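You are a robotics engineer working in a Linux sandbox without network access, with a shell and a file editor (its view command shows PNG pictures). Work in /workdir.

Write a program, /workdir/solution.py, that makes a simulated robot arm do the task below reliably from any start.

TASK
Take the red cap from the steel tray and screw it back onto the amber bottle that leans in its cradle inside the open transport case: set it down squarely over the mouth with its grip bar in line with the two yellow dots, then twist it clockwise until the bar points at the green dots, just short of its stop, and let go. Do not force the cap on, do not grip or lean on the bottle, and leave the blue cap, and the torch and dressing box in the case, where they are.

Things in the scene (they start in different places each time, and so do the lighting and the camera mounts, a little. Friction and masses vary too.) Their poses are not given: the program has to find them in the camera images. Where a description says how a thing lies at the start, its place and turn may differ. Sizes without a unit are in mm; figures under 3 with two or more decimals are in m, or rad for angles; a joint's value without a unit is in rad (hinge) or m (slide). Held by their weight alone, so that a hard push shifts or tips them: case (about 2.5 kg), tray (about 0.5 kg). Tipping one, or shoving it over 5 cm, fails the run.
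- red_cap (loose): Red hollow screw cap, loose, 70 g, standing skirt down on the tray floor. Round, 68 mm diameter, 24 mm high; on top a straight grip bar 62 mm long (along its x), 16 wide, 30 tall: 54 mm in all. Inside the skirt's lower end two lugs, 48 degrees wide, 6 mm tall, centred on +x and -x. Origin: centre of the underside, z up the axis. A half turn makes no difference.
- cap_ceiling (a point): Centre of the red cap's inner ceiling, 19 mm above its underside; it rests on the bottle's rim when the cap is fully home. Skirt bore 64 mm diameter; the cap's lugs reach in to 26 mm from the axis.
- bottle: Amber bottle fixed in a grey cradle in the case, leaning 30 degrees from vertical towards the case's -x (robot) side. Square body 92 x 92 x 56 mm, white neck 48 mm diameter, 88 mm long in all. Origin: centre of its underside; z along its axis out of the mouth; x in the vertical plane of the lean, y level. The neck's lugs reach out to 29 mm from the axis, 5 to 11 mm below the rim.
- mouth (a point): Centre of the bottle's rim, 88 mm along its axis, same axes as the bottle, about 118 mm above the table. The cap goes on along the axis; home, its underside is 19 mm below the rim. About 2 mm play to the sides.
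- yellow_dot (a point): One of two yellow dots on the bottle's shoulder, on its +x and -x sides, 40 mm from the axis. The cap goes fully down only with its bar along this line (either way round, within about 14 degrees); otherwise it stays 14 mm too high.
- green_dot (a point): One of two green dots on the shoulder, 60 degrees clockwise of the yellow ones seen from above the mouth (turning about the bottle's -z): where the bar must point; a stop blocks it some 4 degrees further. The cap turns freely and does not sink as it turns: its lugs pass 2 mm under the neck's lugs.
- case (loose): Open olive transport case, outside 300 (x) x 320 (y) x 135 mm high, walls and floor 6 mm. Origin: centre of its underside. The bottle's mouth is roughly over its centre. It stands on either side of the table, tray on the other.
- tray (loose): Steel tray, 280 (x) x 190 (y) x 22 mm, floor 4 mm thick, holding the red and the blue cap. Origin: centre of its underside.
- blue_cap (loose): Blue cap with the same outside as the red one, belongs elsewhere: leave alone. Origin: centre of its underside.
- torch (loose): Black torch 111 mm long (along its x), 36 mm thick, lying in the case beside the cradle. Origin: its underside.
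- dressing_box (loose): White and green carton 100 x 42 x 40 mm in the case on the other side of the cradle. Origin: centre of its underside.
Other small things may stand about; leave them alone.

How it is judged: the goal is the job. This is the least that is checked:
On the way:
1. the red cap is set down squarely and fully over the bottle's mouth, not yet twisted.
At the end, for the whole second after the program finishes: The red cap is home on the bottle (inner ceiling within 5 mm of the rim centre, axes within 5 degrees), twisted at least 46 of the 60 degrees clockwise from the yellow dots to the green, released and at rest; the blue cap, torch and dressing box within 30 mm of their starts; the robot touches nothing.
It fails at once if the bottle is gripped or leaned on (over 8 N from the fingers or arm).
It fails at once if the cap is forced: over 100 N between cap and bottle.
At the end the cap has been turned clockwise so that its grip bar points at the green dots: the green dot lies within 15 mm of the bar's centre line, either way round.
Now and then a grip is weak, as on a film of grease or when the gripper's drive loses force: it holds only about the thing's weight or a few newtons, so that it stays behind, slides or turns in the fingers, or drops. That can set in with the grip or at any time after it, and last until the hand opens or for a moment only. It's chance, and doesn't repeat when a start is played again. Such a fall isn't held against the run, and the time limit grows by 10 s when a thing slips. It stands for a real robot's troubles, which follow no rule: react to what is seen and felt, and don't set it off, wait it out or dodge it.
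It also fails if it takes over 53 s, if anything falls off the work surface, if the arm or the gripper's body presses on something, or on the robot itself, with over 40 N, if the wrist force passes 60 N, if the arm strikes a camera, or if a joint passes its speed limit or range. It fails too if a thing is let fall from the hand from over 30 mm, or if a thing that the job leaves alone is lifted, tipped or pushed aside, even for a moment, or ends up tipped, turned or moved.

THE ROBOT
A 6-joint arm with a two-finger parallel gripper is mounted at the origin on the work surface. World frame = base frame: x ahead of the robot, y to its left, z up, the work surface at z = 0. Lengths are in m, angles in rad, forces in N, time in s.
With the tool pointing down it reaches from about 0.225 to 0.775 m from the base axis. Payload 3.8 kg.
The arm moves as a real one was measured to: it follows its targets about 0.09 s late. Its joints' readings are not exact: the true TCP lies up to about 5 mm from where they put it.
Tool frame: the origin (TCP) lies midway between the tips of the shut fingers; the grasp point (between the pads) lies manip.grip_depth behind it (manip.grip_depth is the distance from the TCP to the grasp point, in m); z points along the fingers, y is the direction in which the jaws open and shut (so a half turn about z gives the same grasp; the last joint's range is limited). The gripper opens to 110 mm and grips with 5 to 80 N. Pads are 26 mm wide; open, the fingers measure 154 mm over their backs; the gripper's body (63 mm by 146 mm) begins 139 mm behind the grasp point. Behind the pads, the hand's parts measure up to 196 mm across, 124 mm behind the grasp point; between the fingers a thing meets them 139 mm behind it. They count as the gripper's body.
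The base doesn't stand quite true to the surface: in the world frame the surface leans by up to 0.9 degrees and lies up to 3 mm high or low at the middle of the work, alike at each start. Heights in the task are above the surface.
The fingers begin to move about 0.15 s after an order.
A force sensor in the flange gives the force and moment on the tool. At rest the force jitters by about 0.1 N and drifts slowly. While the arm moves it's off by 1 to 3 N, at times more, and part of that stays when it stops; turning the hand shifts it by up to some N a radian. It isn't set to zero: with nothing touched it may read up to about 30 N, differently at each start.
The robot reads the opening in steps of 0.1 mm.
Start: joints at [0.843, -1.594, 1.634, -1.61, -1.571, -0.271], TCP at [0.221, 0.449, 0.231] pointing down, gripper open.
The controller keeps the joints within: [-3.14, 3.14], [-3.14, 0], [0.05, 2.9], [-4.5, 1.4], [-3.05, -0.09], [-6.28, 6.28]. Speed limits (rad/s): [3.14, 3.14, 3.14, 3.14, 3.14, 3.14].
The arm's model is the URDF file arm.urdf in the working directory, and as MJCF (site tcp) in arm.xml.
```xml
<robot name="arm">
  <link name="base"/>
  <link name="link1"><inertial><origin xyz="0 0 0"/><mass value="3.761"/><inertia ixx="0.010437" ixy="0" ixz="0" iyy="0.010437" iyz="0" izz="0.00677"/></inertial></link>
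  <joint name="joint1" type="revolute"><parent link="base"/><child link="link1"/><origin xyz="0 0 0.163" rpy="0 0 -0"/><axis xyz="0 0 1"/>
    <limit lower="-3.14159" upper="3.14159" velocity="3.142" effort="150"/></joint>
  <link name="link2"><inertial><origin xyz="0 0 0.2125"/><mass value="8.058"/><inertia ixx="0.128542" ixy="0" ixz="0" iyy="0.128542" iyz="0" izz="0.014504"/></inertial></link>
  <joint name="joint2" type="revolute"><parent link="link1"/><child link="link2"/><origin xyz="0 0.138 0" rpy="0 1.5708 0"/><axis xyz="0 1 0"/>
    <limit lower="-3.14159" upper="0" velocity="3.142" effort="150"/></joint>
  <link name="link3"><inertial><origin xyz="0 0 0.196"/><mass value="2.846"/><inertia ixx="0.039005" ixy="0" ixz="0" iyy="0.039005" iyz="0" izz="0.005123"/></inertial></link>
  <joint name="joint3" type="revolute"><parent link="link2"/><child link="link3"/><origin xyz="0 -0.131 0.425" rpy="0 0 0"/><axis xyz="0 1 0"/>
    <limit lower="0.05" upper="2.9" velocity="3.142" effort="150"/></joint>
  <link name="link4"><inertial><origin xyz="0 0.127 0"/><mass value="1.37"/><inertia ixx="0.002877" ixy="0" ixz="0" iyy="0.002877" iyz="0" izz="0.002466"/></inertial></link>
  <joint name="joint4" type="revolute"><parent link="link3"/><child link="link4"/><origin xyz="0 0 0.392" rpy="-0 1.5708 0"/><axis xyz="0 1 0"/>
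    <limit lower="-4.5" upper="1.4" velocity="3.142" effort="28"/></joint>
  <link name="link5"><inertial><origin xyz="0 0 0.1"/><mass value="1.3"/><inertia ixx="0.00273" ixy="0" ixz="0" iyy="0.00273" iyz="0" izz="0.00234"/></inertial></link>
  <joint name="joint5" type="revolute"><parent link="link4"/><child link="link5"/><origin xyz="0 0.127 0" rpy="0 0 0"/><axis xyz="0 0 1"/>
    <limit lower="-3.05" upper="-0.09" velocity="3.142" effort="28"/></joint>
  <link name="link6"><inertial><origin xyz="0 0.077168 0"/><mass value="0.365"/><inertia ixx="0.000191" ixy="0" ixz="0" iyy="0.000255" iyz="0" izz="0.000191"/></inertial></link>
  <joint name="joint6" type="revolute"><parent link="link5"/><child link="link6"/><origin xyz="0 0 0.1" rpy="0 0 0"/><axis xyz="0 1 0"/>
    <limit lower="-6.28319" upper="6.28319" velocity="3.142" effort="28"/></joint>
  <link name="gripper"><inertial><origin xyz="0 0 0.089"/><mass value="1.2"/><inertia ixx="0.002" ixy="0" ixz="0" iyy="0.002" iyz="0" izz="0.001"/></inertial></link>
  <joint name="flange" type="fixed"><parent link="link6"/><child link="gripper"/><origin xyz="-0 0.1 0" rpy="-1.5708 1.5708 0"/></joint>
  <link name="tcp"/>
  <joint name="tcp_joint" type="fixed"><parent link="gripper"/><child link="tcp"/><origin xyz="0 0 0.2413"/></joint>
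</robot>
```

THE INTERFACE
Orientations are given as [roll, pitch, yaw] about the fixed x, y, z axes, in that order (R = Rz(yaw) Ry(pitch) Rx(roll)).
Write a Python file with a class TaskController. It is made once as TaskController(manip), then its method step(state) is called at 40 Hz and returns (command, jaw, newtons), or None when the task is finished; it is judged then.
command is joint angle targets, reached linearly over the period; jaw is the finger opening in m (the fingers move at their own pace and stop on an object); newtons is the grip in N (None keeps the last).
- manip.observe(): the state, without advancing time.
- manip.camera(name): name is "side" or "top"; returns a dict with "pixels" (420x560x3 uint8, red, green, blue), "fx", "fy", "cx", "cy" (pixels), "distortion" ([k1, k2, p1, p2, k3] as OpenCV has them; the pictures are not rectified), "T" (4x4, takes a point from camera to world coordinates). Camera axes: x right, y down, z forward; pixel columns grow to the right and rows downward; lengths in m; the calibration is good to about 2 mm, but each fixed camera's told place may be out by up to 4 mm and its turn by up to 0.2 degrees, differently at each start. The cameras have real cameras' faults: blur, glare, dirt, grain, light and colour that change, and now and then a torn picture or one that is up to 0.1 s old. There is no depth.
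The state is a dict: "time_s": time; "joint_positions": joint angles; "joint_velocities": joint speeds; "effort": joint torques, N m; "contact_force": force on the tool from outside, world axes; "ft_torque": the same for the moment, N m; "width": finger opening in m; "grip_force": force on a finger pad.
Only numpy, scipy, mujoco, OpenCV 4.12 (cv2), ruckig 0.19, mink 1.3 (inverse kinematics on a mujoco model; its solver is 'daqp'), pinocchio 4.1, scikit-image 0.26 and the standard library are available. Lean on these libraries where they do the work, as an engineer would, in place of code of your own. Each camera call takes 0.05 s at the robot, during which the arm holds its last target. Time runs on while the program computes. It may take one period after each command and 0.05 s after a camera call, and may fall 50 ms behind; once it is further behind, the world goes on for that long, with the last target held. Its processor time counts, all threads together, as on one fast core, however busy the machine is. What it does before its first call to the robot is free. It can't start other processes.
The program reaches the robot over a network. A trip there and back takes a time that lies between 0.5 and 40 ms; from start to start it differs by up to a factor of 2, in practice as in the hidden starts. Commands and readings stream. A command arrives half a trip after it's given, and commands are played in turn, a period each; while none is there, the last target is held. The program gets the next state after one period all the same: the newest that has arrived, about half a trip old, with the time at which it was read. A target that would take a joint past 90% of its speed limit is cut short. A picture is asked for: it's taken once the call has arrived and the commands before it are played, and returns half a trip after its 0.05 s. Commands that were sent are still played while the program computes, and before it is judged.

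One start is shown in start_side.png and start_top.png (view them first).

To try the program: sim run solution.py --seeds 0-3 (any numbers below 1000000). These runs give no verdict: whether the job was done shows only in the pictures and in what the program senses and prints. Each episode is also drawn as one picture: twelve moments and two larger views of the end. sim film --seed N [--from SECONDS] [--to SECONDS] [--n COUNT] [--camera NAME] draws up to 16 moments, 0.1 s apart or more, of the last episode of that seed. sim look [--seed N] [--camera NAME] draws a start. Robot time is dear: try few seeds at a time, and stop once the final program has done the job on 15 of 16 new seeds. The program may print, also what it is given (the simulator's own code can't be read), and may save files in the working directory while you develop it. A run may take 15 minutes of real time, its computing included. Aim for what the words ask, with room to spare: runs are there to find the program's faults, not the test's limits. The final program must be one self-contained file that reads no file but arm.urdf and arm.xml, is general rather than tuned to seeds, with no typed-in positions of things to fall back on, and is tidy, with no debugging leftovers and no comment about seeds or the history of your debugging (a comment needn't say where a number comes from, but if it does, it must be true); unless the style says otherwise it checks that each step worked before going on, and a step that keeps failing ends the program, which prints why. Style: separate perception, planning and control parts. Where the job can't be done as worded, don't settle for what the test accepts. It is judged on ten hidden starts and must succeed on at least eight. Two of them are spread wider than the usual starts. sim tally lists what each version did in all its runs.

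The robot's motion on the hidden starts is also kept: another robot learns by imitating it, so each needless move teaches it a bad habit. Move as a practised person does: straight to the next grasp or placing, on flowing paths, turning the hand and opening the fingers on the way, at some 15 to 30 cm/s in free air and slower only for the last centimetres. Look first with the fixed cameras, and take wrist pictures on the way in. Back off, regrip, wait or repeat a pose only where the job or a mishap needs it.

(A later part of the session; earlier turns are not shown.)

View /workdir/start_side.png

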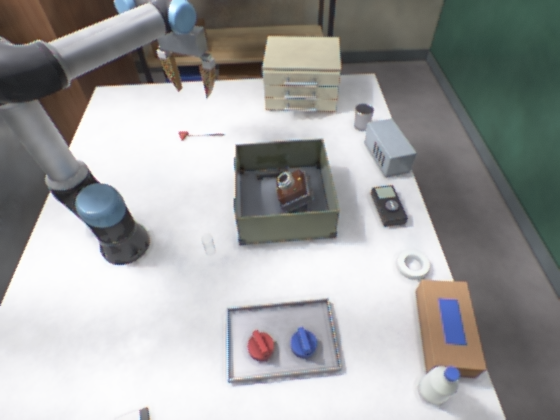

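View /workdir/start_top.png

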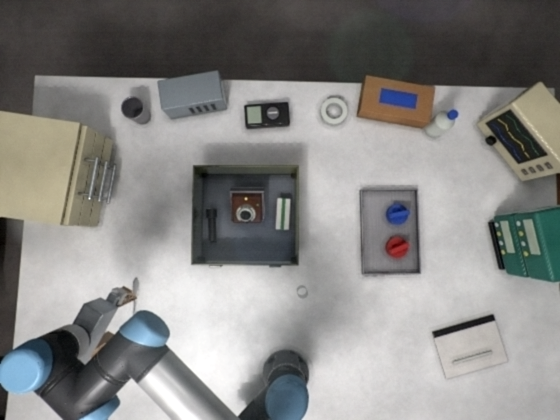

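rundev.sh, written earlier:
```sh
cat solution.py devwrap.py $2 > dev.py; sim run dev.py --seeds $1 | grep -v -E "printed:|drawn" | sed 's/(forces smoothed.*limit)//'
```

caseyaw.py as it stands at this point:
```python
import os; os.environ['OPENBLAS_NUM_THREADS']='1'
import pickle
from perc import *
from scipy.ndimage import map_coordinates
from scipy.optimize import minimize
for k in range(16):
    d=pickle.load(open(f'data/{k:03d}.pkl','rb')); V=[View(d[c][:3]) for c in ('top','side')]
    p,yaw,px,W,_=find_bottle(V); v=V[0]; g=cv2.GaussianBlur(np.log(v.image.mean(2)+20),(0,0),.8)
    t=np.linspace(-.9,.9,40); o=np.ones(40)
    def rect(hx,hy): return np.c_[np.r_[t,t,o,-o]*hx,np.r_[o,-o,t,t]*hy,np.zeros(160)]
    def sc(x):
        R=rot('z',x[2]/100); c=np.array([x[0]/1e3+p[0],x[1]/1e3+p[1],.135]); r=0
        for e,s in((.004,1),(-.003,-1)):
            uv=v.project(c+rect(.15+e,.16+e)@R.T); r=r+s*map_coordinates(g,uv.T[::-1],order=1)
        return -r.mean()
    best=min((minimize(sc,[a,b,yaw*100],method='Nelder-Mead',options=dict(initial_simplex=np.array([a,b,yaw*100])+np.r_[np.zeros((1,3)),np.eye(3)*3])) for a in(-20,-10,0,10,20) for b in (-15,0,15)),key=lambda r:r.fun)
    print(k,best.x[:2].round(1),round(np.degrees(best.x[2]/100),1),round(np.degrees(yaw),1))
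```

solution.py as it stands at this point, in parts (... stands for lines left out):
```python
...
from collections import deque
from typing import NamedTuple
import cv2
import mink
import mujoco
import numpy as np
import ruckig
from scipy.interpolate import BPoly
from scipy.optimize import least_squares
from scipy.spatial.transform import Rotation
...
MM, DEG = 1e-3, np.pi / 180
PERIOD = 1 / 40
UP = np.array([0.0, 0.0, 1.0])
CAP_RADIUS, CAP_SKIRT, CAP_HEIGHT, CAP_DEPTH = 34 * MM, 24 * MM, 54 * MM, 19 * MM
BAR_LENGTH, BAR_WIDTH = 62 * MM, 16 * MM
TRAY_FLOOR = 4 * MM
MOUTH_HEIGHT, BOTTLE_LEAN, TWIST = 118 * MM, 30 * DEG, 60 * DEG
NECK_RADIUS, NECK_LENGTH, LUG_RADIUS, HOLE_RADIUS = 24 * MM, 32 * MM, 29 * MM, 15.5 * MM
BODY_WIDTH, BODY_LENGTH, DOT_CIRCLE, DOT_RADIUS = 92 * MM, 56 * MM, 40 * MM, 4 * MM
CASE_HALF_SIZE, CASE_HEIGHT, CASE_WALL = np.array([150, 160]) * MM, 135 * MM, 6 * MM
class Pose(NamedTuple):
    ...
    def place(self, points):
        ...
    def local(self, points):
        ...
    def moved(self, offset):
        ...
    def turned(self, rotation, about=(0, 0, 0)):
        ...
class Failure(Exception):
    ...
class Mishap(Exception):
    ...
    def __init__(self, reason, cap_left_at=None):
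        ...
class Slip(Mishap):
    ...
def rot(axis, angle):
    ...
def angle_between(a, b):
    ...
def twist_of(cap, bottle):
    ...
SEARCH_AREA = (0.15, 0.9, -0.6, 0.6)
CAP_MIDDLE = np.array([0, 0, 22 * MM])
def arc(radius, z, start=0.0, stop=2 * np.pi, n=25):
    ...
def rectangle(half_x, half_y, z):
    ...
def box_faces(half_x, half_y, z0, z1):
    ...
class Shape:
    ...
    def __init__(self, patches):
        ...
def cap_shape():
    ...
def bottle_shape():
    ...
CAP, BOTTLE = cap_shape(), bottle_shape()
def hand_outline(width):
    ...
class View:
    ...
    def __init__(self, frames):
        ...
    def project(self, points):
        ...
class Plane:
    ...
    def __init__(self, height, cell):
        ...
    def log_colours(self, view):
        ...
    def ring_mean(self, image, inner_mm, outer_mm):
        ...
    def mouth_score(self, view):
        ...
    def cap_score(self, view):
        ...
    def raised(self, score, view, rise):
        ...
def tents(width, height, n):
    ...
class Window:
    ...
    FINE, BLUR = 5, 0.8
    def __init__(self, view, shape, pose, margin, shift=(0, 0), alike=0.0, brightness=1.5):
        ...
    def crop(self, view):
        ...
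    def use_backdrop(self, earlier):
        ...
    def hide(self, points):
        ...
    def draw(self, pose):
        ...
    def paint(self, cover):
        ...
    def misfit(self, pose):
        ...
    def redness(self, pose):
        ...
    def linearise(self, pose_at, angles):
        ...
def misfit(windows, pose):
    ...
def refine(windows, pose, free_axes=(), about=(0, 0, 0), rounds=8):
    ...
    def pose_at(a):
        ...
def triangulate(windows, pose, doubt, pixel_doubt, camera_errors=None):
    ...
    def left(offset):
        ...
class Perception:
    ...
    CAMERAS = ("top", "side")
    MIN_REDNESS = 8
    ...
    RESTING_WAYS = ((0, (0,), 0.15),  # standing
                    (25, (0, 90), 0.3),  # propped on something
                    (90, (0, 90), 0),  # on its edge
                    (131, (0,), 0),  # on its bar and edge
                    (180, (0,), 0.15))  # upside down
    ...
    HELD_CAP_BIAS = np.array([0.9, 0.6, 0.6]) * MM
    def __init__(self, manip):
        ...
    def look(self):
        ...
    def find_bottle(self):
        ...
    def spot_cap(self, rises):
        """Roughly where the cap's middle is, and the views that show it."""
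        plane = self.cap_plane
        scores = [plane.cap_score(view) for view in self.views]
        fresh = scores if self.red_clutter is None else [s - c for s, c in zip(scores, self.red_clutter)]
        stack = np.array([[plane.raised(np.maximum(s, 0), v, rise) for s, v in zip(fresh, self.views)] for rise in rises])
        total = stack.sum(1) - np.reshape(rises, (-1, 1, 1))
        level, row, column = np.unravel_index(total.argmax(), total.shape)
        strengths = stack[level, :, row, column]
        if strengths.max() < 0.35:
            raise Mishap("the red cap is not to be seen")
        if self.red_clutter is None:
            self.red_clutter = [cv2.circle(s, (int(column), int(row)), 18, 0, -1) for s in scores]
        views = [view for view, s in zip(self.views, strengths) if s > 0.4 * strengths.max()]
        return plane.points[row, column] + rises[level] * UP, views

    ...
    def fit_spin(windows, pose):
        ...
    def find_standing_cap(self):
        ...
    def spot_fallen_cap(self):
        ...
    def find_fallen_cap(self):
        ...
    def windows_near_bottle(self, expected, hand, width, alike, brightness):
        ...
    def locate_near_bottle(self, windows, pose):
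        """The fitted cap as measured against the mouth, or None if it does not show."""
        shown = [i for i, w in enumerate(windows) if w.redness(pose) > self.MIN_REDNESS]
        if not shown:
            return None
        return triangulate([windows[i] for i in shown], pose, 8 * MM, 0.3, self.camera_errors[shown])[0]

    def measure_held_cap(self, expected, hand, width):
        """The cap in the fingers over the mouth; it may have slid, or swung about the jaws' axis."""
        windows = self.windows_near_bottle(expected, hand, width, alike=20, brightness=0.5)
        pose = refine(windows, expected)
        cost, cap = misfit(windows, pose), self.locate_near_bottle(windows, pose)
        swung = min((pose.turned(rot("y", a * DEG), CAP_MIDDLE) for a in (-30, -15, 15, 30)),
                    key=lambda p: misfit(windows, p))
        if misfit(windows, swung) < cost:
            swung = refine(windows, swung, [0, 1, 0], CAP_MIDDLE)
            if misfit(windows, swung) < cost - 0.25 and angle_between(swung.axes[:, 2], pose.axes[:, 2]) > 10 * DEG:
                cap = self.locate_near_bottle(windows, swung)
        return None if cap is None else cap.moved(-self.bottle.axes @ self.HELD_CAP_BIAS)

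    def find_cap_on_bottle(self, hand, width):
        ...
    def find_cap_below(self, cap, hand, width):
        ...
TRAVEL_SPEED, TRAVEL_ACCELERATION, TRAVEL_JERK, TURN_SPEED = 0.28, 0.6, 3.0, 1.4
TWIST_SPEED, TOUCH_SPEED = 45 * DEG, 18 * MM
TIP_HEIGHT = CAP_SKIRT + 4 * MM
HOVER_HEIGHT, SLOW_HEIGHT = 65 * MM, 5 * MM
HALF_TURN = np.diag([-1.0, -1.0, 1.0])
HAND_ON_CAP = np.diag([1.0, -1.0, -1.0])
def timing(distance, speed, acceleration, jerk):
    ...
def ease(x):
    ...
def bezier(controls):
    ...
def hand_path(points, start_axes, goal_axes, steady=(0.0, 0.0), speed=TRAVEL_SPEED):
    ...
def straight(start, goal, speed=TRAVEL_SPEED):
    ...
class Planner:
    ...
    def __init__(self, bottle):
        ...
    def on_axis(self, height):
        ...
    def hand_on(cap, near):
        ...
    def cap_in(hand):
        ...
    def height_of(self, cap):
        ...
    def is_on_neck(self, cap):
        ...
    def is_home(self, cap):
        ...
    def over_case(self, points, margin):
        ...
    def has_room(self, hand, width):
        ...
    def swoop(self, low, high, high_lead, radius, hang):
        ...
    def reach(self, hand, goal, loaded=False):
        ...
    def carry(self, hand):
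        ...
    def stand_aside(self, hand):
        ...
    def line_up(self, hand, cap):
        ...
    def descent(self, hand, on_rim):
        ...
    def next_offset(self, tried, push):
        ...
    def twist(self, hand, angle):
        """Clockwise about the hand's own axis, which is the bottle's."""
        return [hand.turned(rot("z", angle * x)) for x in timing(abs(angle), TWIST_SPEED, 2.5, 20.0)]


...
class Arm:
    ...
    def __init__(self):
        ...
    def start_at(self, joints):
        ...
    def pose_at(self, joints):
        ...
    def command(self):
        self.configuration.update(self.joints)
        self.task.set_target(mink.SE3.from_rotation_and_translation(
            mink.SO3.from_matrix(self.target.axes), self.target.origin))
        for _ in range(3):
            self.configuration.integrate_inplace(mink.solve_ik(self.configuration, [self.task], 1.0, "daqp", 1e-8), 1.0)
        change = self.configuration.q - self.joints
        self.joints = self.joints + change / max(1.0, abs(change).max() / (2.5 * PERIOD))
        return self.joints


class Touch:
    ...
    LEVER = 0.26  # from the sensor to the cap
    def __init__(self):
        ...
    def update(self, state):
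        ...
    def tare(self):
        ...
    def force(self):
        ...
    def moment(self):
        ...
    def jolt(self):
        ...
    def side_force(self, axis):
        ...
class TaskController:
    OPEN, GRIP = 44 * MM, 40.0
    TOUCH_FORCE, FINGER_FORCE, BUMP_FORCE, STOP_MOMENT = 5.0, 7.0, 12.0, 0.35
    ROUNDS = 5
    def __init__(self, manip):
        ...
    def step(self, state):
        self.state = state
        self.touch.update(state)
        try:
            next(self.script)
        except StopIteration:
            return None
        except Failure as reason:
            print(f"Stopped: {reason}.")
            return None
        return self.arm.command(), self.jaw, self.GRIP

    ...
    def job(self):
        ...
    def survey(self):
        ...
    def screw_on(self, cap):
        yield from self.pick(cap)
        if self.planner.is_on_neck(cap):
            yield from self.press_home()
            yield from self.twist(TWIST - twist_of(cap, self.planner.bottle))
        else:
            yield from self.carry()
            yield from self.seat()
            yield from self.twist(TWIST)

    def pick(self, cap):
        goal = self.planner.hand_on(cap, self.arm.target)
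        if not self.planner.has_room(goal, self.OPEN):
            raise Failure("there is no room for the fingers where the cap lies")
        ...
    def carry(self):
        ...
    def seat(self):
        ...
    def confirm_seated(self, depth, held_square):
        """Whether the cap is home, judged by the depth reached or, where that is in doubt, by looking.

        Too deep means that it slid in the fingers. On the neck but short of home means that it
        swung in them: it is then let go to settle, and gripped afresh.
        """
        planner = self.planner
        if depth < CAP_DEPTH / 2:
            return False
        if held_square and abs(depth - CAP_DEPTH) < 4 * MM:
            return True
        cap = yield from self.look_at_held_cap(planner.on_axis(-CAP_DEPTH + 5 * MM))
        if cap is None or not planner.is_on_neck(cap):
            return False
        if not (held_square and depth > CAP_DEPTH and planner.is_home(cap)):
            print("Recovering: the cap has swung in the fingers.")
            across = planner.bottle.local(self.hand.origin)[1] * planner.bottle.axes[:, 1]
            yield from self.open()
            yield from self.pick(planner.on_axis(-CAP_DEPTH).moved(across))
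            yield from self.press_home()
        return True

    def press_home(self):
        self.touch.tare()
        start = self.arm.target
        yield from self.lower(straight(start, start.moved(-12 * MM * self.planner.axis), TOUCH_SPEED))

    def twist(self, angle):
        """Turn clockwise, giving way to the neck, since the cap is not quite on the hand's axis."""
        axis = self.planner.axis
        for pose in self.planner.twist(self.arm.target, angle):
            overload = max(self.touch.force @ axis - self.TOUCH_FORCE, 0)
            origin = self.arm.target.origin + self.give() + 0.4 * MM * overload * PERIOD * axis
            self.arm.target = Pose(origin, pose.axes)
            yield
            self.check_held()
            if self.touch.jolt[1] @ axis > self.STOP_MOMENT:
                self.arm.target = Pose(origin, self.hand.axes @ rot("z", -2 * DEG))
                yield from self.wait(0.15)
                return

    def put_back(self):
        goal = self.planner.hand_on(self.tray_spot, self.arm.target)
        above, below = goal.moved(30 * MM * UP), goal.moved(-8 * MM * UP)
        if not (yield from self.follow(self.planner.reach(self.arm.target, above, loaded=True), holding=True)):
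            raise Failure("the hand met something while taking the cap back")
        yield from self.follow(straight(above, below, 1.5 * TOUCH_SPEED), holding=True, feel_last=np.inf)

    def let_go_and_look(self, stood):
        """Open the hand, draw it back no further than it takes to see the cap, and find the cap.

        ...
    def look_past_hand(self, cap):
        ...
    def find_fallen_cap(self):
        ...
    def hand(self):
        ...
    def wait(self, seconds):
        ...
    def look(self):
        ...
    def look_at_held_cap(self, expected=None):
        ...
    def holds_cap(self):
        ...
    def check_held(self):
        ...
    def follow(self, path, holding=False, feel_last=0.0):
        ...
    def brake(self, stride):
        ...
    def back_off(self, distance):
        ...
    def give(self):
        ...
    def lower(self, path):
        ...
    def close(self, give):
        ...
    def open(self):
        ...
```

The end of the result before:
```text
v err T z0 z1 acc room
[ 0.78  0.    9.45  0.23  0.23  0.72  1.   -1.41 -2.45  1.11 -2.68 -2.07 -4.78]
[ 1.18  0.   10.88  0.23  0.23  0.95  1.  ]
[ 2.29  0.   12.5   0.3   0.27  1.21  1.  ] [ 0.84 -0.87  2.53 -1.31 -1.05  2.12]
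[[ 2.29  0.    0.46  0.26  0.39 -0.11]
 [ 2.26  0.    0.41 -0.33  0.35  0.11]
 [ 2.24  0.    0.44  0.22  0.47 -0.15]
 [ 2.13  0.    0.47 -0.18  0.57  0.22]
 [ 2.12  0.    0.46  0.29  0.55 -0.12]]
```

```bash
cd /workdir; python - <<'E'
s=open('solution.py').read()
def rep(a,b,n=1):
    global s
    assert s.count(a)>=1,a
    s=s.replace(a,b)
rep('''        change = self.configuration.q - self.joints
''','''        if np.linalg.norm(self.task.compute_error(self.configuration)) > 0.02:
            raise Failure("the arm cannot reach the planned pose")
        change = self.configuration.q - self.joints
''')
rep('''            next(self.script)
        except''','''            next(self.script)
            return self.arm.command(), self.jaw, self.GRIP
        except''')
rep('''            return None
        return self.arm.command(), self.jaw, self.GRIP
''','''            return None
''')
open('solution.py','w').write(s)
E
(cat f_swing.py; echo "SW=9") > f1.py; sh rundev.sh 110,15 f1.py; (cat f_swing.py; echo "SW=-18") > f1.py; sh rundev.sh 13,104 f1.py
```

```text
seed 110: ran (16.46 s, 1.04 s of it while the program computed)
  peaks : {'wrist_N': 12.74, 'joint_speed': 0.26}
      7.0 measure_held_cap [ 8.6 -6.6 63.8] tilt to bottle 0 to up 30 twist 0 [ 542.5 -307.4  177.8]
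      9.1 depth 12.1 F [0.8 0.6 5.6]
      9.6 measure_held_cap [  0.9  -0.9 -14. ] tilt to bottle 0 to up 30 twist 0 [ 574.9 -302.   106.6]
    Recovering: the cap has swung in the fingers.
      14.9 find_cap_on_bottle [ -1.5  -0.8 -19.5] tilt to bottle 0 to up 30 twist 53 [ 575.5 -302.   100.6]
    Done: the cap is home and seen twisted 53 degrees.
      runs/567077swing.pkl mouth [ 567.1 -301.1  118.2] grip min 0.0 width 13.8..22.9 twist 60.0 Mz 0.17 Fmax 4.4
seed 15: ran (20.05 s, 0.8 s of it while the program computed)
  peaks : {'wrist_N': 11.96, 'joint_speed': 0.31}
      7.6 measure_held_cap [-2.2 -0.7 62.8] tilt to bottle 0 to up 30 twist -0 [419.5 293.6 170.4]
      10.1 depth 19.8 F [0.5 1.1 5.5]
      12.6 find_cap_on_bottle [ -0.2   0.1 -17.4] tilt to bottle 0 to up 30 twist 14 [460.4 284.1 102. ]
      18.5 find_cap_on_bottle [ -0.8   0.5 -19.5] tilt to bottle 0 to up 30 twist 56 [460.9 284.4  99.9]
    Done: the cap is home and seen twisted 56 degrees.
      runs/452018swing.pkl mouth [452.  286.2 117.2] grip min 27.1 width 13.9..14.5 twist 60.0 Mz 0.48 Fmax 10.2
2 run
seed 13: ran (16.91 s, 0.59 s of it while the program computed)
  peaks : {'wrist_N': 11.77, 'joint_speed': 0.54}
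      6.4 measure_held_cap [-17.2  -1.7  60.7] tilt to bottle 17 to up 13 twist 0 [ 539.3 -194.6  162.3]
      9.5 depth 18.6 F [ 0.4 -1.   2.3]
      10.0 measure_held_cap [ -0.5  -0.2 -19.8] tilt to bottle 0 to up 30 twist 0 [ 593.9 -199.3  101. ]
    Recovering: the cap has swung in the fingers.
      15.4 find_cap_on_bottle [ -2.5   1.3 -21.3] tilt to bottle 0 to up 30 twist 55 [ 593.  -197.7   98.7]
    Done: the cap is home and seen twisted 55 degrees.
      runs/584466swing.pkl mouth [ 584.5 -198.   118.4] grip min 0.0 width 13.8..22.9 twist 60.0 Mz 0.03 Fmax 4.7
seed 104: ran (19.23 s, 1.05 s of it while the program computed)
  peaks : {'wrist_N': 10.31, 'joint_speed': 0.49}
      8.2 measure_held_cap [14.1 -4.3 69.8] tilt to bottle 17 to up 47 twist -0 [460.  211.5 185. ]
      11.8 depth 23.3 F [-0.9  1.5  4. ]
      12.3 measure_held_cap [  2.7  -5.3 -14.8] tilt to bottle 0 to up 30 twist 0 [491.6 204.4 106. ]
    Recovering: the cap has swung in the fingers.
      17.8 find_cap_on_bottle [ -0.4  -3.1 -18.3] tilt to bottle 0 to up 30 twist 54 [491.1 206.8 101.4]
    Done: the cap is home and seen twisted 54 degrees.
      runs/483062swing.pkl mouth [483.1 211.4 117.4] grip min 1.4 width 13.4..24.2 twist 60.0 Mz 0.05 Fmax 7.5
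2 run
```

```bash
cd /workdir; python - <<'E'
s=open('solution.py').read()
def rep(a,b,n=1):
    global s
    assert s.count(a)>=1,a
    s=s.replace(a,b)
rep('''            print("Recovering: the cap has swung in the fingers.")
            across = planner.bottle.local(self.hand.origin)[1] * planner.bottle.axes[:, 1]
            yield from self.open()
            yield from self.pick(planner.on_axis(-CAP_DEPTH).moved(across))
            yield from self.press_home()
        return True
''','''            yield from self.regrip()
        return True

    def regrip(self):
        """Let the untwisted cap settle on the neck, and take it again squarely."""
        print("Recovering: the cap sits askew in the fingers.")
        bottle = self.planner.bottle
        across = bottle.local(self.hand.origin)[1] * bottle.axes[:, 1]
        yield from self.open()
        yield from self.pick(self.planner.on_axis(-CAP_DEPTH).moved(across))
        yield from self.press_home()
''')
rep('''            yield from self.seat()
            yield from self.twist(TWIST)
''','''            yield from self.seat()
            turned = yield from self.twist(TWIST)
            if turned < TWIST / 2:
                yield from self.twist(-turned)
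                yield from self.regrip()
                yield from self.twist(TWIST)
''')
a=s.index('    def twist(self, angle):'); b=s.index('    def put_back')
s=s[:a]+'''    def twist(self, angle):
        """Turn clockwise by `angle`, or until the cap is blocked, and return how far it went.

        The hand gives way to the neck as it turns, since the cap is not quite on its axis.
        """
        axis, start = self.planner.axis, self.arm.target
        for pose in self.planner.twist(start, angle):
            overload = max(self.touch.force @ axis - self.TOUCH_FORCE, 0)
            origin = self.arm.target.origin + self.give() + 0.4 * MM * overload * PERIOD * axis
            self.arm.target = Pose(origin, pose.axes)
            yield
            self.check_held()
            if np.sign(angle) * self.touch.jolt[1] @ axis > self.STOP_MOMENT:
                self.arm.target = Pose(origin, self.hand.axes @ rot("z", -np.sign(angle) * DEG))
                yield from self.wait(0.25)
                break
        return Rotation.from_matrix(start.axes.T @ self.arm.target.axes).as_rotvec()[2]

'''+s[b:]
rep('''        return [hand.turned(rot("z", angle * x)) for x in timing(abs(angle), TWIST_SPEED, 2.5, 20.0)]''','''        progress = timing(max(abs(angle), 0.1 * DEG), TWIST_SPEED, 2.5, 20.0)
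        return [hand.turned(rot("z", angle * x)) for x in progress]''')
open('solution.py','w').write(s)
E
(cat f_swing.py; echo "SW=9") > f1.py; sh rundev.sh 15 f1.py; sed -n '/^# =* planning/,$p' solution.py; awk 'length>120{print FILENAME": "FNR}' solution.py
```

```text
seed 15: ran (18.51 s, 0.64 s of it while the program computed)
  peaks : {'wrist_N': 12.07, 'joint_speed': 0.31}
      7.5 measure_held_cap [-2.3 -0.7 62.8] tilt to bottle 0 to up 30 twist -0 [419.5 293.6 170.4]
      10.1 depth 19.8 F [0.5 0.9 5.5]
    Recovering: the cap sits askew in the fingers.
      17.0 find_cap_on_bottle [ -0.8   0.2 -18.9] tilt to bottle 0 to up 30 twist 52 [460.6 284.2 100.4]
    Done: the cap is home and seen twisted 52 degrees.
      runs/452018swing.pkl mouth [452.  286.2 117.2] grip min 0.0 width 13.9..20.7 twist 60.0 Mz 0.47 Fmax 10.4
1 run
# ======================================================================== planning

TRAVEL_SPEED, TRAVEL_ACCELERATION, TRAVEL_JERK, TURN_SPEED = 0.28, 0.6, 3.0, 1.4
TWIST_SPEED, TOUCH_SPEED = 45 * DEG, 18 * MM
TIP_HEIGHT = CAP_SKIRT + 4 * MM
HOVER_HEIGHT, SLOW_HEIGHT = 65 * MM, 5 * MM
HALF_TURN = np.diag([-1.0, -1.0, 1.0])
HAND_ON_CAP = np.diag([1.0, -1.0, -1.0])


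def timing(distance, speed, acceleration, jerk):
    """Progress from 0 to 1 at each control period of a jerk-limited move."""
    request, trajectory = ruckig.InputParameter(1), ruckig.Trajectory(1)
    request.current_position, request.target_position = [0.0], [distance]
    request.max_velocity, request.max_acceleration, request.max_jerk = [speed], [acceleration], [jerk]
    ruckig.Ruckig(1).calculate(request, trajectory)
    times = np.linspace(0, trajectory.duration, int(np.ceil(trajectory.duration / PERIOD)) + 1)[1:]
    return np.array([trajectory.at_time(t)[0][0] for t in times]) / distance


def ease(x):
    x = np.clip(x, 0, 1)
    return x * x * (3 - 2 * x)


def bezier(controls):
    return BPoly(np.array(controls)[:, None], [0, 1])(np.linspace(0, 1, 300))


def hand_path(points, start_axes, goal_axes, steady=(0.0, 0.0), speed=TRAVEL_SPEED):
    """Hand poses along a curve; the hand turns on the way, except over the `steady` first and last lengths."""
    along = np.r_[0, np.cumsum(np.linalg.norm(np.diff(points, axis=0), axis=1))]
    length = max(along[-1], 0.1 * MM)
    first, last = np.minimum(steady, 0.4 * length)
    turn = Rotation.from_matrix(start_axes.T @ goal_axes).as_rotvec()
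    pace = min(1.0, TURN_SPEED * (length - first - last) / (1.5 * np.linalg.norm(turn) * speed + 1e-9))
    s = length * timing(length, speed * pace, TRAVEL_ACCELERATION * pace, TRAVEL_JERK * pace)
    origins = np.stack([np.interp(s, along, coordinate) for coordinate in points.T], 1)
    turns = Rotation.from_rotvec(ease((s - first) / (length - first - last))[:, None] * turn).as_matrix()
    return [Pose(origin, start_axes @ t) for origin, t in zip(origins, turns)]


def straight(start, goal, speed=TRAVEL_SPEED):
    return hand_path(np.array([start.origin, goal.origin]), start.axes, goal.axes, speed=speed)


class Planner:
    """Hand poses and paths for one placing of the bottle."""

    def __init__(self, bottle):
        self.bottle = bottle
        self.case = bottle.turned(rot("y", BOTTLE_LEAN))
        self.axis = bottle.axes[:, 2]

    def on_axis(self, height):
        """The cap, in line with the yellow dots, with its underside this far above the rim."""
        return self.bottle.moved(height * self.axis)

    @staticmethod
    def hand_on(cap, near):
        """The hand astride the cap's bar, whichever way round is nearer to the hand pose `near`."""
        options = (cap.axes @ HAND_ON_CAP, cap.axes @ HAND_ON_CAP @ HALF_TURN)
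        return Pose(cap.place(TIP_HEIGHT * UP), max(options, key=lambda axes: np.trace(axes.T @ near.axes)))

    @staticmethod
    def cap_in(hand):
        """Where a cap gripped as planned sits."""
        return Pose(hand.place(TIP_HEIGHT * UP), hand.axes @ HAND_ON_CAP)

    def height_of(self, cap):
        """How far the cap's underside is above the rim; infinite if it is not over the mouth."""
        x, y, z = self.bottle.local(cap.origin)
        return z if np.hypot(x, y) < 12 * MM else np.inf

    def is_on_neck(self, cap):
        return -2 * CAP_DEPTH < self.height_of(cap) < -CAP_DEPTH / 2

    def is_home(self, cap):
        return self.is_on_neck(cap) and self.height_of(cap) < -CAP_DEPTH + 5 * MM

    def over_case(self, points, margin):
        return np.all(abs(self.case.local(points)[..., :2]) < CASE_HALF_SIZE + margin, axis=-1)

    def has_room(self, hand, width):
        """Whether the hand, at this pose and opening, stays off the case's walls and the bottle."""
        pieces = [piece.reshape(2, 4, 3) for piece in hand_outline(width)]
        points = hand.place(np.vstack([np.linspace(*piece, 20).reshape(-1, 3) for piece in pieces]))
        in_wall = self.over_case(points, 5 * MM) & ~self.over_case(points, -CASE_WALL - 5 * MM)
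        in_wall &= points[:, 2] < CASE_HEIGHT + 5 * MM
        local = self.bottle.local(points)
        reach = np.where(local[:, 2] < -NECK_LENGTH, BODY_WIDTH / 2, LUG_RADIUS) + 5 * MM
        in_bottle = (abs(local[:, :2]).max(1) < reach) & (local[:, 2] < 0)
        return not np.any(in_wall | in_bottle)

    def swoop(self, low, high, high_lead, radius, hang):
        """A curve that leaves `low` along the hand's axis and gets to `high` clear of the case.

        `radius` and `hang` are how far the hand or its load reaches beside and below the tips.
        """
        back = -low.axes[:, 2]
        for rise in np.arange(0.17, 0.42, 0.02) - min(max(low.origin[2] - 0.04, 0), 0.1):
            points = bezier([low.origin, low.origin + rise / 2 * back, low.origin + rise * back,
                             high.origin + high_lead, high.origin])
            too_low = self.over_case(points, radius + 20 * MM) & (points[:, 2] < CASE_HEIGHT + hang + 15 * MM)
            off_axis = np.linalg.norm(low.local(points)[:, :2], axis=1) > 8 * MM
            if not np.any(too_low & off_axis):
                break
        return points

    def reach(self, hand, goal, loaded=False):
        """Down onto a cap, or down with one."""
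        clearance = (CAP_RADIUS, 45 * MM) if loaded else (60 * MM, 10 * MM)
        points = self.swoop(goal, hand, -0.08 * loaded * hand.axes[:, 2], *clearance)
        if self.over_case(goal.origin, 0):
            return hand_path(points[::-1], hand.axes, goal.axes, steady=(0, 0.14), speed=TRAVEL_SPEED / 2)
        return hand_path(points[::-1], hand.axes, goal.axes, steady=(0, 0.06))

    def carry(self, hand):
        """Up with the cap, over the case's wall and down to where it is lined up with the mouth."""
        goal = self.hand_on(self.on_axis(HOVER_HEIGHT), hand)
        points = self.swoop(hand, goal, 0.08 * self.axis, CAP_RADIUS, 45 * MM)
        lift = 0.14 if self.over_case(hand.origin, 0) else 0.05
        return hand_path(points, hand.axes, goal.axes, steady=(lift, 0.01))

    def stand_aside(self, hand):
        """Up and back towards the base, out of both cameras' way."""
        bearing = np.arctan2(hand.origin[1], hand.origin[0])
        heading = np.arctan2(hand.axes[1, 0], hand.axes[0, 0])
        goal = Pose(rot("z", bearing) @ [0.28, 0, 0.23], rot("z", heading) @ HAND_ON_CAP)
        points = self.swoop(hand, goal, np.zeros(3), 60 * MM, 10 * MM)
        return hand_path(points, hand.axes, goal.axes, steady=(max(CASE_HEIGHT - hand.origin[2], 0), 0))

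    def line_up(self, hand, cap):
        """The hand pose that holds the cap, seen at `cap`, square on the rim of the mouth."""
        square, _ = Rotation.align_vectors([self.axis], [cap.axes[:, 2]])
        return Pose(self.bottle.origin + square.apply(hand.origin - cap.origin), square.as_matrix() @ hand.axes)

    def descent(self, hand, on_rim):
        """Down the axis, lining up on the way, and on at touching speed to a little past home."""
        start = height = (hand.origin - on_rim.origin) @ self.axis
        aside = hand.origin - on_rim.origin - start * self.axis
        turn = Rotation.from_matrix(on_rim.axes.T @ hand.axes).as_rotvec()
        top_speed = 0.12 / (1 + 8 * np.linalg.norm(turn))
        speed, path = 0.0, []
        while height > -CAP_DEPTH - 15 * MM:
            braking = np.sqrt(TOUCH_SPEED ** 2 + 0.4 * max(height - SLOW_HEIGHT - 2 * MM, 0))
            speed = min(speed + 0.4 * PERIOD, braking, top_speed)
            height -= speed * PERIOD
            left = 1 - ease((start - height) / max(start - 3 * SLOW_HEIGHT, 2 * MM))
            path.append(Pose(on_rim.origin + height * self.axis + left * aside,
                             on_rim.axes @ Rotation.from_rotvec(left * turn).as_matrix()))
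        return path

    def next_offset(self, tried, push):
        """The next sideways offset to try after blocked ones, favouring the way the neck pushed."""
        options = np.vstack([arc(r * MM, 0, n=n)[1:] for r, n in ((3, 9), (5.5, 13))]) @ self.bottle.axes.T
        options = [o for o in options if min(np.linalg.norm(o - t) for t in tried) > 2.5 * MM]
        hint = tried[-1] + 2 * MM * push / max(np.linalg.norm(push), 1)
        return min(options, key=lambda o: np.linalg.norm(o) + np.linalg.norm(o - hint))

    def twist(self, hand, angle):
        """Clockwise about the hand's own axis, which is the bottle's."""
        progress = timing(max(abs(angle), 0.1 * DEG), TWIST_SPEED, 2.5, 20.0)
        return [hand.turned(rot("z", angle * x)) for x in progress]


# ======================================================================== control

class Arm:
    """Kinematics of the arm, and the hand pose it was last sent to."""

    def __init__(self):
        self.configuration = mink.Configuration(mujoco.MjModel.from_xml_path("arm.xml"))
        self.task = mink.FrameTask("tcp", "site", position_cost=1.0, orientation_cost=0.3)
        self.joints = self.target = None

    def start_at(self, joints):
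        self.joints, self.target = np.array(joints), self.pose_at(joints)

    def pose_at(self, joints):
        self.configuration.update(joints)
        tcp = self.configuration.get_transform_frame_to_world("tcp", "site")
        return Pose(tcp.translation().copy(), tcp.rotation().as_matrix())

    def command(self):
        self.configuration.update(self.joints)
        self.task.set_target(mink.SE3.from_rotation_and_translation(
            mink.SO3.from_matrix(self.target.axes), self.target.origin))
        for _ in range(3):
            self.configuration.integrate_inplace(mink.solve_ik(self.configuration, [self.task], 1.0, "daqp", 1e-8), 1.0)
        if np.linalg.norm(self.task.compute_error(self.configuration)) > 0.02:
            raise Failure("the arm cannot reach the planned pose")
        change = self.configuration.q - self.joints
        self.joints = self.joints + change / max(1.0, abs(change).max() / (2.5 * PERIOD))
        return self.joints


class Touch:
    """Loads on the hand since the last tare."""

    LEVER = 0.26  # from the sensor to the cap

    def __init__(self):
        self.recent, self.zero = deque(maxlen=10), np.zeros(6)

    def update(self, state):
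        self.recent.append(np.r_[state["contact_force"], state["ft_torque"]])

    def tare(self):
        self.zero = np.mean(list(self.recent)[-4:], axis=0)

    @property
    def force(self):
        return (self.recent[-1] - self.zero)[:3]

    @property
    def moment(self):
        return (self.recent[-1] - self.zero)[3:]

    @property
    def jolt(self):
        """Change of force and of moment in the last quarter second, which the sensor's drift barely touches."""
        return np.split(self.recent[-1] - self.recent[0], 2)

    def side_force(self, axis):
        """Force on the cap across the upward tool axis, from the moment, which is the steadier reading."""
        return np.cross(axis, self.moment) / self.LEVER


class TaskController:
    OPEN, GRIP = 44 * MM, 40.0
    TOUCH_FORCE, FINGER_FORCE, BUMP_FORCE, STOP_MOMENT = 5.0, 7.0, 12.0, 0.35
    ROUNDS = 5

    def __init__(self, manip):
        self.arm, self.touch, self.eyes = Arm(), Touch(), Perception(manip)
        self.planner = self.tray_spot = None
        self.state = manip.observe()
        self.arm.start_at(self.state["joint_positions"])
        self.jaw = self.OPEN
        self.script = self.job()

    def step(self, state):
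        self.state = state
        self.touch.update(state)
        try:
            next(self.script)
            return self.arm.command(), self.jaw, self.GRIP
        except StopIteration:
            return None
        except Failure as reason:
            print(f"Stopped: {reason}.")
            return None

    # ---- the job; each generator yields once per control period

    def job(self):
        cap = self.tray_spot = self.survey()
        yield
        for _ in range(self.ROUNDS):
            stood = None
            try:
                yield from self.screw_on(cap)
            except Mishap as reason:
                print(f"Recovering: {reason}.")
                stood = cap if isinstance(reason, Slip) else reason.cap_left_at
            cap = yield from self.let_go_and_look(stood)
            twist = twist_of(cap, self.planner.bottle)
            if self.planner.is_home(cap) and abs(twist - TWIST) < 12 * DEG:
                print(f"Done: the cap is home and seen twisted {twist / DEG:.0f} degrees.")
                return
        raise Failure(f"the cap is still not screwed on after {self.ROUNDS} goes")

    def survey(self):
        for _ in range(3):
            self.eyes.look()
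            try:
                self.planner = Planner(self.eyes.find_bottle())
                return self.eyes.find_standing_cap()
            except Mishap as reason:
                trouble = reason
        raise Failure(trouble)

    def screw_on(self, cap):
        yield from self.pick(cap)
        if self.planner.is_on_neck(cap):
            yield from self.press_home()
            yield from self.twist(TWIST - twist_of(cap, self.planner.bottle))
        else:
            yield from self.carry()
            yield from self.seat()
            turned = yield from self.twist(TWIST)
            if turned < TWIST / 2:
                yield from self.twist(-turned)
                yield from self.regrip()
                yield from self.twist(TWIST)

    def pick(self, cap):
        goal = self.planner.hand_on(cap, self.arm.target)
        if not self.planner.has_room(goal, self.OPEN):
            raise Failure("there is no room for the fingers where the cap lies")
        near = np.linalg.norm(goal.local(self.arm.target.origin)[:2]) < 20 * MM
        path = straight(self.arm.target, goal, 0.12) if near else self.planner.reach(self.arm.target, goal)
        if not (yield from self.follow(path, feel_last=40 * MM)):
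            short = np.linalg.norm(self.hand.origin - goal.origin)
            yield from self.back_off(3 * MM)
            if short > 12 * MM:
                raise Mishap("the fingers met something on the way to the cap")
        for _ in range(3):
            yield from self.close(give=self.planner.is_on_neck(cap))
            if not BAR_WIDTH - 6 * MM < self.state["width"] < BAR_WIDTH + 4 * MM:
                raise Mishap("the fingers did not shut on the bar")
            if self.state["grip_force"] > self.GRIP / 2:
                return
            yield from self.open()
        raise Failure("the gripper does not grip")

    def carry(self):
        if not (yield from self.follow(self.planner.carry(self.arm.target), holding=True)):
            yield from self.back_off(5 * MM)
            raise Failure("the hand met something while carrying the cap")

    def seat(self):
        """Set the cap fully down over the mouth; if it will not go, put it back for a fresh grip."""
        planner, axis = self.planner, self.planner.axis
        for _ in range(2):
            cap = yield from self.look_at_held_cap()
            swing = np.inf if cap is None else angle_between(cap.axes[:, 2], -self.hand.axes[:, 2])
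            if swing > 35 * DEG:
                break
            on_rim, tried = planner.line_up(self.hand, cap), [np.zeros(3)]
            self.touch.tare()
            while True:
                push = yield from self.lower(planner.descent(self.arm.target, on_rim.moved(tried[-1])))
                if (yield from self.confirm_seated((on_rim.origin - self.hand.origin) @ axis, swing < 5 * DEG)):
                    return
                if len(tried) == 3:
                    break
                tried.append(planner.next_offset(tried, push))
                again = on_rim.moved(tried[-1] + SLOW_HEIGHT * axis)
                yield from self.follow(straight(self.arm.target, again, 0.05), holding=True)
            yield from self.follow(straight(self.arm.target, on_rim.moved(HOVER_HEIGHT * axis)), holding=True)
        yield from self.put_back()
        raise Mishap("the cap would not go on as it was held", self.tray_spot)

    def confirm_seated(self, depth, held_square):
        """Whether the cap is home, judged by the depth reached or, where that is in doubt, by looking.

        Too deep means that it slid in the fingers. On the neck but short of home means that it
        swung in them: it is then let go to settle, and gripped afresh.
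        """
        planner = self.planner
        if depth < CAP_DEPTH / 2:
            return False
        if held_square and abs(depth - CAP_DEPTH) < 4 * MM:
            return True
        cap = yield from self.look_at_held_cap(planner.on_axis(-CAP_DEPTH + 5 * MM))
        if cap is None or not planner.is_on_neck(cap):
            return False
        if not (held_square and depth > CAP_DEPTH and planner.is_home(cap)):
            yield from self.regrip()
        return True

    def regrip(self):
        """Let the untwisted cap settle on the neck, and take it again squarely."""
        print("Recovering: the cap sits askew in the fingers.")
        bottle = self.planner.bottle
        across = bottle.local(self.hand.origin)[1] * bottle.axes[:, 1]
        yield from self.open()
        yield from self.pick(self.planner.on_axis(-CAP_DEPTH).moved(across))
        yield from self.press_home()

    def press_home(self):
        self.touch.tare()
        start = self.arm.target
        yield from self.lower(straight(start, start.moved(-12 * MM * self.planner.axis), TOUCH_SPEED))

    def twist(self, angle):
        """Turn clockwise by `angle`, or until the cap is blocked, and return how far it went.

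        The hand gives way to the neck as it turns, since the cap is not quite on its axis.
        """
        axis, start = self.planner.axis, self.arm.target
        for pose in self.planner.twist(start, angle):
            overload = max(self.touch.force @ axis - self.TOUCH_FORCE, 0)
            origin = self.arm.target.origin + self.give() + 0.4 * MM * overload * PERIOD * axis
            self.arm.target = Pose(origin, pose.axes)
            yield
            self.check_held()
            if np.sign(angle) * self.touch.jolt[1] @ axis > self.STOP_MOMENT:
                self.arm.target = Pose(origin, self.hand.axes @ rot("z", -np.sign(angle) * DEG))
                yield from self.wait(0.25)
                break
        return Rotation.from_matrix(start.axes.T @ self.arm.target.axes).as_rotvec()[2]

    def put_back(self):
        goal = self.planner.hand_on(self.tray_spot, self.arm.target)
        above, below = goal.moved(30 * MM * UP), goal.moved(-8 * MM * UP)
        if not (yield from self.follow(self.planner.reach(self.arm.target, above, loaded=True), holding=True)):
            raise Failure("the hand met something while taking the cap back")
        yield from self.follow(straight(above, below, 1.5 * TOUCH_SPEED), holding=True, feel_last=np.inf)

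    def let_go_and_look(self, stood):
        """Open the hand, draw it back no further than it takes to see the cap, and find the cap.

        `stood` is where the cap may be standing, having stayed behind or been put back.
        """
        planner, start = self.planner, self.arm.target
        yield from self.open()
        if np.linalg.norm(start.origin - planner.bottle.origin) < HOVER_HEIGHT + 2 * TIP_HEIGHT:
            yield from self.look_past_hand(planner.on_axis(-CAP_DEPTH))
            cap = self.eyes.find_cap_on_bottle(self.hand, self.state["width"])
            if cap is not None:
                return cap
        elif stood is not None and np.linalg.norm(start.origin - stood.origin) < 120 * MM:
            yield from self.look_past_hand(stood)
            cap = self.eyes.find_cap_below(stood, self.hand, self.state["width"])
            if cap is not None:
                return cap
        yield from self.follow(planner.stand_aside(self.arm.target))
        return (yield from self.find_fallen_cap())

    def look_past_hand(self, cap):
        start = self.arm.target
        back = -start.axes[:, 2]
        short = CAP_HEIGHT + 50 * MM - (start.origin - cap.origin) @ back
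        if short > 15 * MM:
            yield from self.follow(straight(start, start.moved(short * back)))
        yield from self.look()

    def find_fallen_cap(self):
        """Look until two sightings agree, which shows that the cap has come to rest."""
        last, trouble = None, "the fallen cap does not come to rest"
        for _ in range(6):
            yield from self.look()
            try:
                middle, _ = self.eyes.spot_fallen_cap()
            except Mishap as reason:
                trouble = reason
                continue
            if last is not None and np.linalg.norm((middle - last)[:2]) < 7 * MM:
                cap = self.eyes.find_fallen_cap()
                if angle_between(cap.axes[:, 2], UP) > 45 * DEG:
                    raise Failure("the cap has fallen over and its bar cannot be gripped")
                return cap
            last = middle
        raise Failure(trouble)

    # ---- moves

    @property
    def hand(self):
        return self.arm.pose_at(self.state["joint_positions"])

    def wait(self, seconds):
        for _ in range(round(seconds / PERIOD)):
            yield

    def look(self):
        yield from self.wait(0.125)
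        self.eyes.look()
        yield

    def look_at_held_cap(self, expected=None):
        yield from self.look()
        self.check_held()
        return self.eyes.measure_held_cap(expected or self.planner.cap_in(self.hand), self.hand, self.state["width"])

    def holds_cap(self):
        return self.state["width"] > BAR_WIDTH / 2

    def check_held(self):
        if not self.holds_cap():
            raise Slip("the cap slipped out of the fingers")

    def follow(self, path, holding=False, feel_last=0.0):
        """Play a path; False if it was cut short by a bump, or by a touch within `feel_last` of its end."""
        feeling = False
        for pose in path:
            stride, self.arm.target = pose.origin - self.arm.target.origin, pose
            yield
            if holding and not self.holds_cap():
                yield from self.brake(stride)
                self.check_held()
            if not feeling and np.linalg.norm(pose.origin - path[-1].origin) < feel_last:
                feeling = True
                self.touch.tare()
            touched = feeling and np.linalg.norm(self.touch.force) > self.FINGER_FORCE
            if touched or np.linalg.norm(self.touch.jolt[0]) > self.BUMP_FORCE:
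                self.arm.target = self.hand
                return False
        return True

    def brake(self, stride):
        for share in np.linspace(1, 0, 8)[1:]:
            self.arm.target = self.arm.target.moved(share * stride)
            yield

    def back_off(self, distance):
        start = self.arm.target
        for pose in straight(start, start.moved(-distance * start.axes[:, 2])):
            self.arm.target = pose
            yield

    def give(self):
        """This period's step across the bottle's axis, away from a side load."""
        force = self.touch.side_force(self.planner.axis)
        size = np.linalg.norm(force)
        return force / max(size, 1e-6) * np.clip(size - 0.8, 0, 8) * 1.4 * MM * PERIOD

    def lower(self, path):
        """Play a path down the bottle's axis until the cap rests on something; returns the side load then."""
        axis, aside = self.planner.axis, np.zeros(3)
        for pose in path:
            creeping = (self.arm.target.origin - pose.origin) @ axis < 1.5 * TOUCH_SPEED * PERIOD
            aside += self.give()
            self.arm.target = pose.moved(aside)
            yield
            self.check_held()
            if self.touch.force @ axis > (self.TOUCH_FORCE if creeping else self.FINGER_FORCE):
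                lead = (self.hand.origin - self.arm.target.origin) @ axis
                self.arm.target = self.arm.target.moved((lead - 0.2 * MM) * axis)
                break
        yield from self.wait(0.1)
        return self.touch.side_force(axis)

    def close(self, give):
        self.jaw = 0.0
        for tick in range(round(0.8 / PERIOD)):
            if give:
                self.arm.target = self.arm.target.moved(self.give())
            yield
            if not give and tick > 6 and self.state["grip_force"] > 0.8 * self.GRIP:
                break

    def open(self):
        self.jaw = self.OPEN
        for _ in range(round(1.0 / PERIOD)):
            yield
            if self.state["width"] > BAR_WIDTH + 10 * MM:
                return
        raise Failure("the gripper does not open")
solution.py: 405
```

```bash
cd /workdir; python - <<'E'
s=open('solution.py').read()
def rep(a,b,n=1):
    global s
    assert s.count(a)>=1,a
    s=s.replace(a,b)
a=s.index('    def carry(self):\n        if not'); b=s.index('    def seat(self)')
s=s[:a]+'''    def carry(self):
        yield from self.travel(self.planner.carry(self.arm.target), holding=True)

'''+s[b:]
rep('self.follow(straight(self.arm.target, again','self.travel(straight(self.arm.target, again')
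rep('self.follow(straight(self.arm.target, on_rim.moved(HOVER','self.travel(straight(self.arm.target, on_rim.moved(HOVER')
rep('''        if not (yield from self.follow(self.planner.reach(self.arm.target, above, loaded=True), holding=True)):
            raise Failure("the hand met something while taking the cap back")
''','''        yield from self.travel(self.planner.reach(self.arm.target, above, loaded=True), holding=True)
''')
rep('self.follow(planner.stand_aside','self.travel(planner.stand_aside')
rep('self.follow(straight(start, start.moved(short','self.travel(straight(start, start.moved(short')
rep('''        for pose in path:
            stride,''','''        for tick, pose in enumerate(path):
            stride,''')
rep('''            if touched or np.linalg.norm(self.touch.jolt[0]) > self.BUMP_FORCE:
''','''            bumped = tick > Touch.MEMORY and np.linalg.norm(self.touch.jolt[0]) > self.BUMP_FORCE
            if touched or bumped:
''')
rep('''    def brake(self''','''    def travel(self, path, holding=False):
        """Play a path that should be free."""
        if not (yield from self.follow(path, holding)):
            yield from self.back_off(5 * MM)
            raise Failure("the hand met something where the way should have been free")

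    def brake(self''')
rep('''to the cap

    def __init__(self):
        self.recent, self.zero = deque(maxlen=10)''','''to the cap
    MEMORY = 10  # readings

    def __init__(self):
        self.recent, self.zero = deque(maxlen=self.MEMORY)''')
rep('''                cap = self.eyes.find_fallen_cap()
''','''                near_mouth = np.linalg.norm(middle - self.planner.bottle.origin) < 30 * MM
                cap = self.eyes.find_cap_on_bottle(self.hand, self.state["width"]) if near_mouth else None
                cap = cap or self.eyes.find_fallen_cap()
''')
rep('''    ROUNDS = 5
''','''    TWIST_TOLERANCE = 12 * DEG  # a cap that is let go slides downhill and turns back a few degrees
    ROUNDS = 5
''')
rep('< 12 * DEG:\n                print','< self.TWIST_TOLERANCE:\n                print')
rep('''        stack = np.array([[plane.raised(np.maximum(s, 0), v, rise) for s, v in zip(fresh, self.views)] for rise in rises])''','''        stack = np.array([[plane.raised(np.maximum(s, 0), view, rise) for s, view in zip(fresh, self.views)]
                          for rise in rises])''')
open('solution.py','w').write(s)
E
awk 'length>120{print FILENAME": "FNR}' solution.py
cat > probe2.py <<'E'
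import pickle, os
class TaskController:
    def __init__(s, m):
        d={c:[m.camera(c) for i in range(3)] for c in ('top','side')}
        os.makedirs('data2',exist_ok=True)
        pickle.dump(d,open('data2/%d.pkl'%(d['top'][0]['T'][0,3]*1e7),'wb'))
    def step(s,st): return None
E
sim run probe2.py --seeds 200-231 | tail -1
cat > sweep.py <<'E'
import os; os.environ['OPENBLAS_NUM_THREADS']='1'
import pickle,glob
from solution import *
from multiprocessing import Pool
np.set_printoptions(precision=1,suppress=True,linewidth=200)
def go(f):
    d=pickle.load(open(f,'rb')); P=Perception(None); P.views=[View(d[c]) for c in('top','side')]
    b=P.find_bottle(); c=P.find_standing_cap(); row=[]
    for pose,pts in ((b,[arc(.024,0),np.array([[0,0,0],[.04,0,-.031]])]),(c,[rectangle(.031,.008,.054)[[0,1,3,2,0]]])):
        for v,e in zip(P.views,P.camera_errors):
            o=v.project(pose.origin+UP*.02*(pose is c)).astype(int)-20; a=v.image[o[1]:o[1]+40,o[0]:o[0]+40,::-1]; a=np.clip(a/np.percentile(a,99),0,1)**.7*255
            a=cv2.resize(a,(120,120),interpolation=cv2.INTER_CUBIC).clip(0,255).astype(np.uint8).copy()
            for p in pts: cv2.polylines(a,[((v.project(pose.place(p))+e-o+.5)*3).astype(np.int32)],False,(255,255,0))
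            row.append(a)
    return np.hstack(row),np.r_[b.origin*1e3,np.arctan2(b.axes[1,0],b.axes[0,0])/DEG,abs(P.camera_errors).max(),c.origin*1e3]
R=Pool(4).map(go,sorted(glob.glob('data2/*'))); T=[r[0] for r in R]; X=np.array([r[1] for r in R]); print(len(T),X.min(0),X.max(0))
cv2.imwrite('h.png',np.vstack([np.hstack(T[i:i+4]) for i in range(0,len(T)//4*4,4)]))
E
python sweep.py
```

View /workdir/h.png

```text
32 run
32 [ 432.9 -370.8  115.6  -13.8    0.1  397.8 -403.6    1.6] [616.  327.6 122.8  13.7   1.8 693.  274.1   6.1]
```

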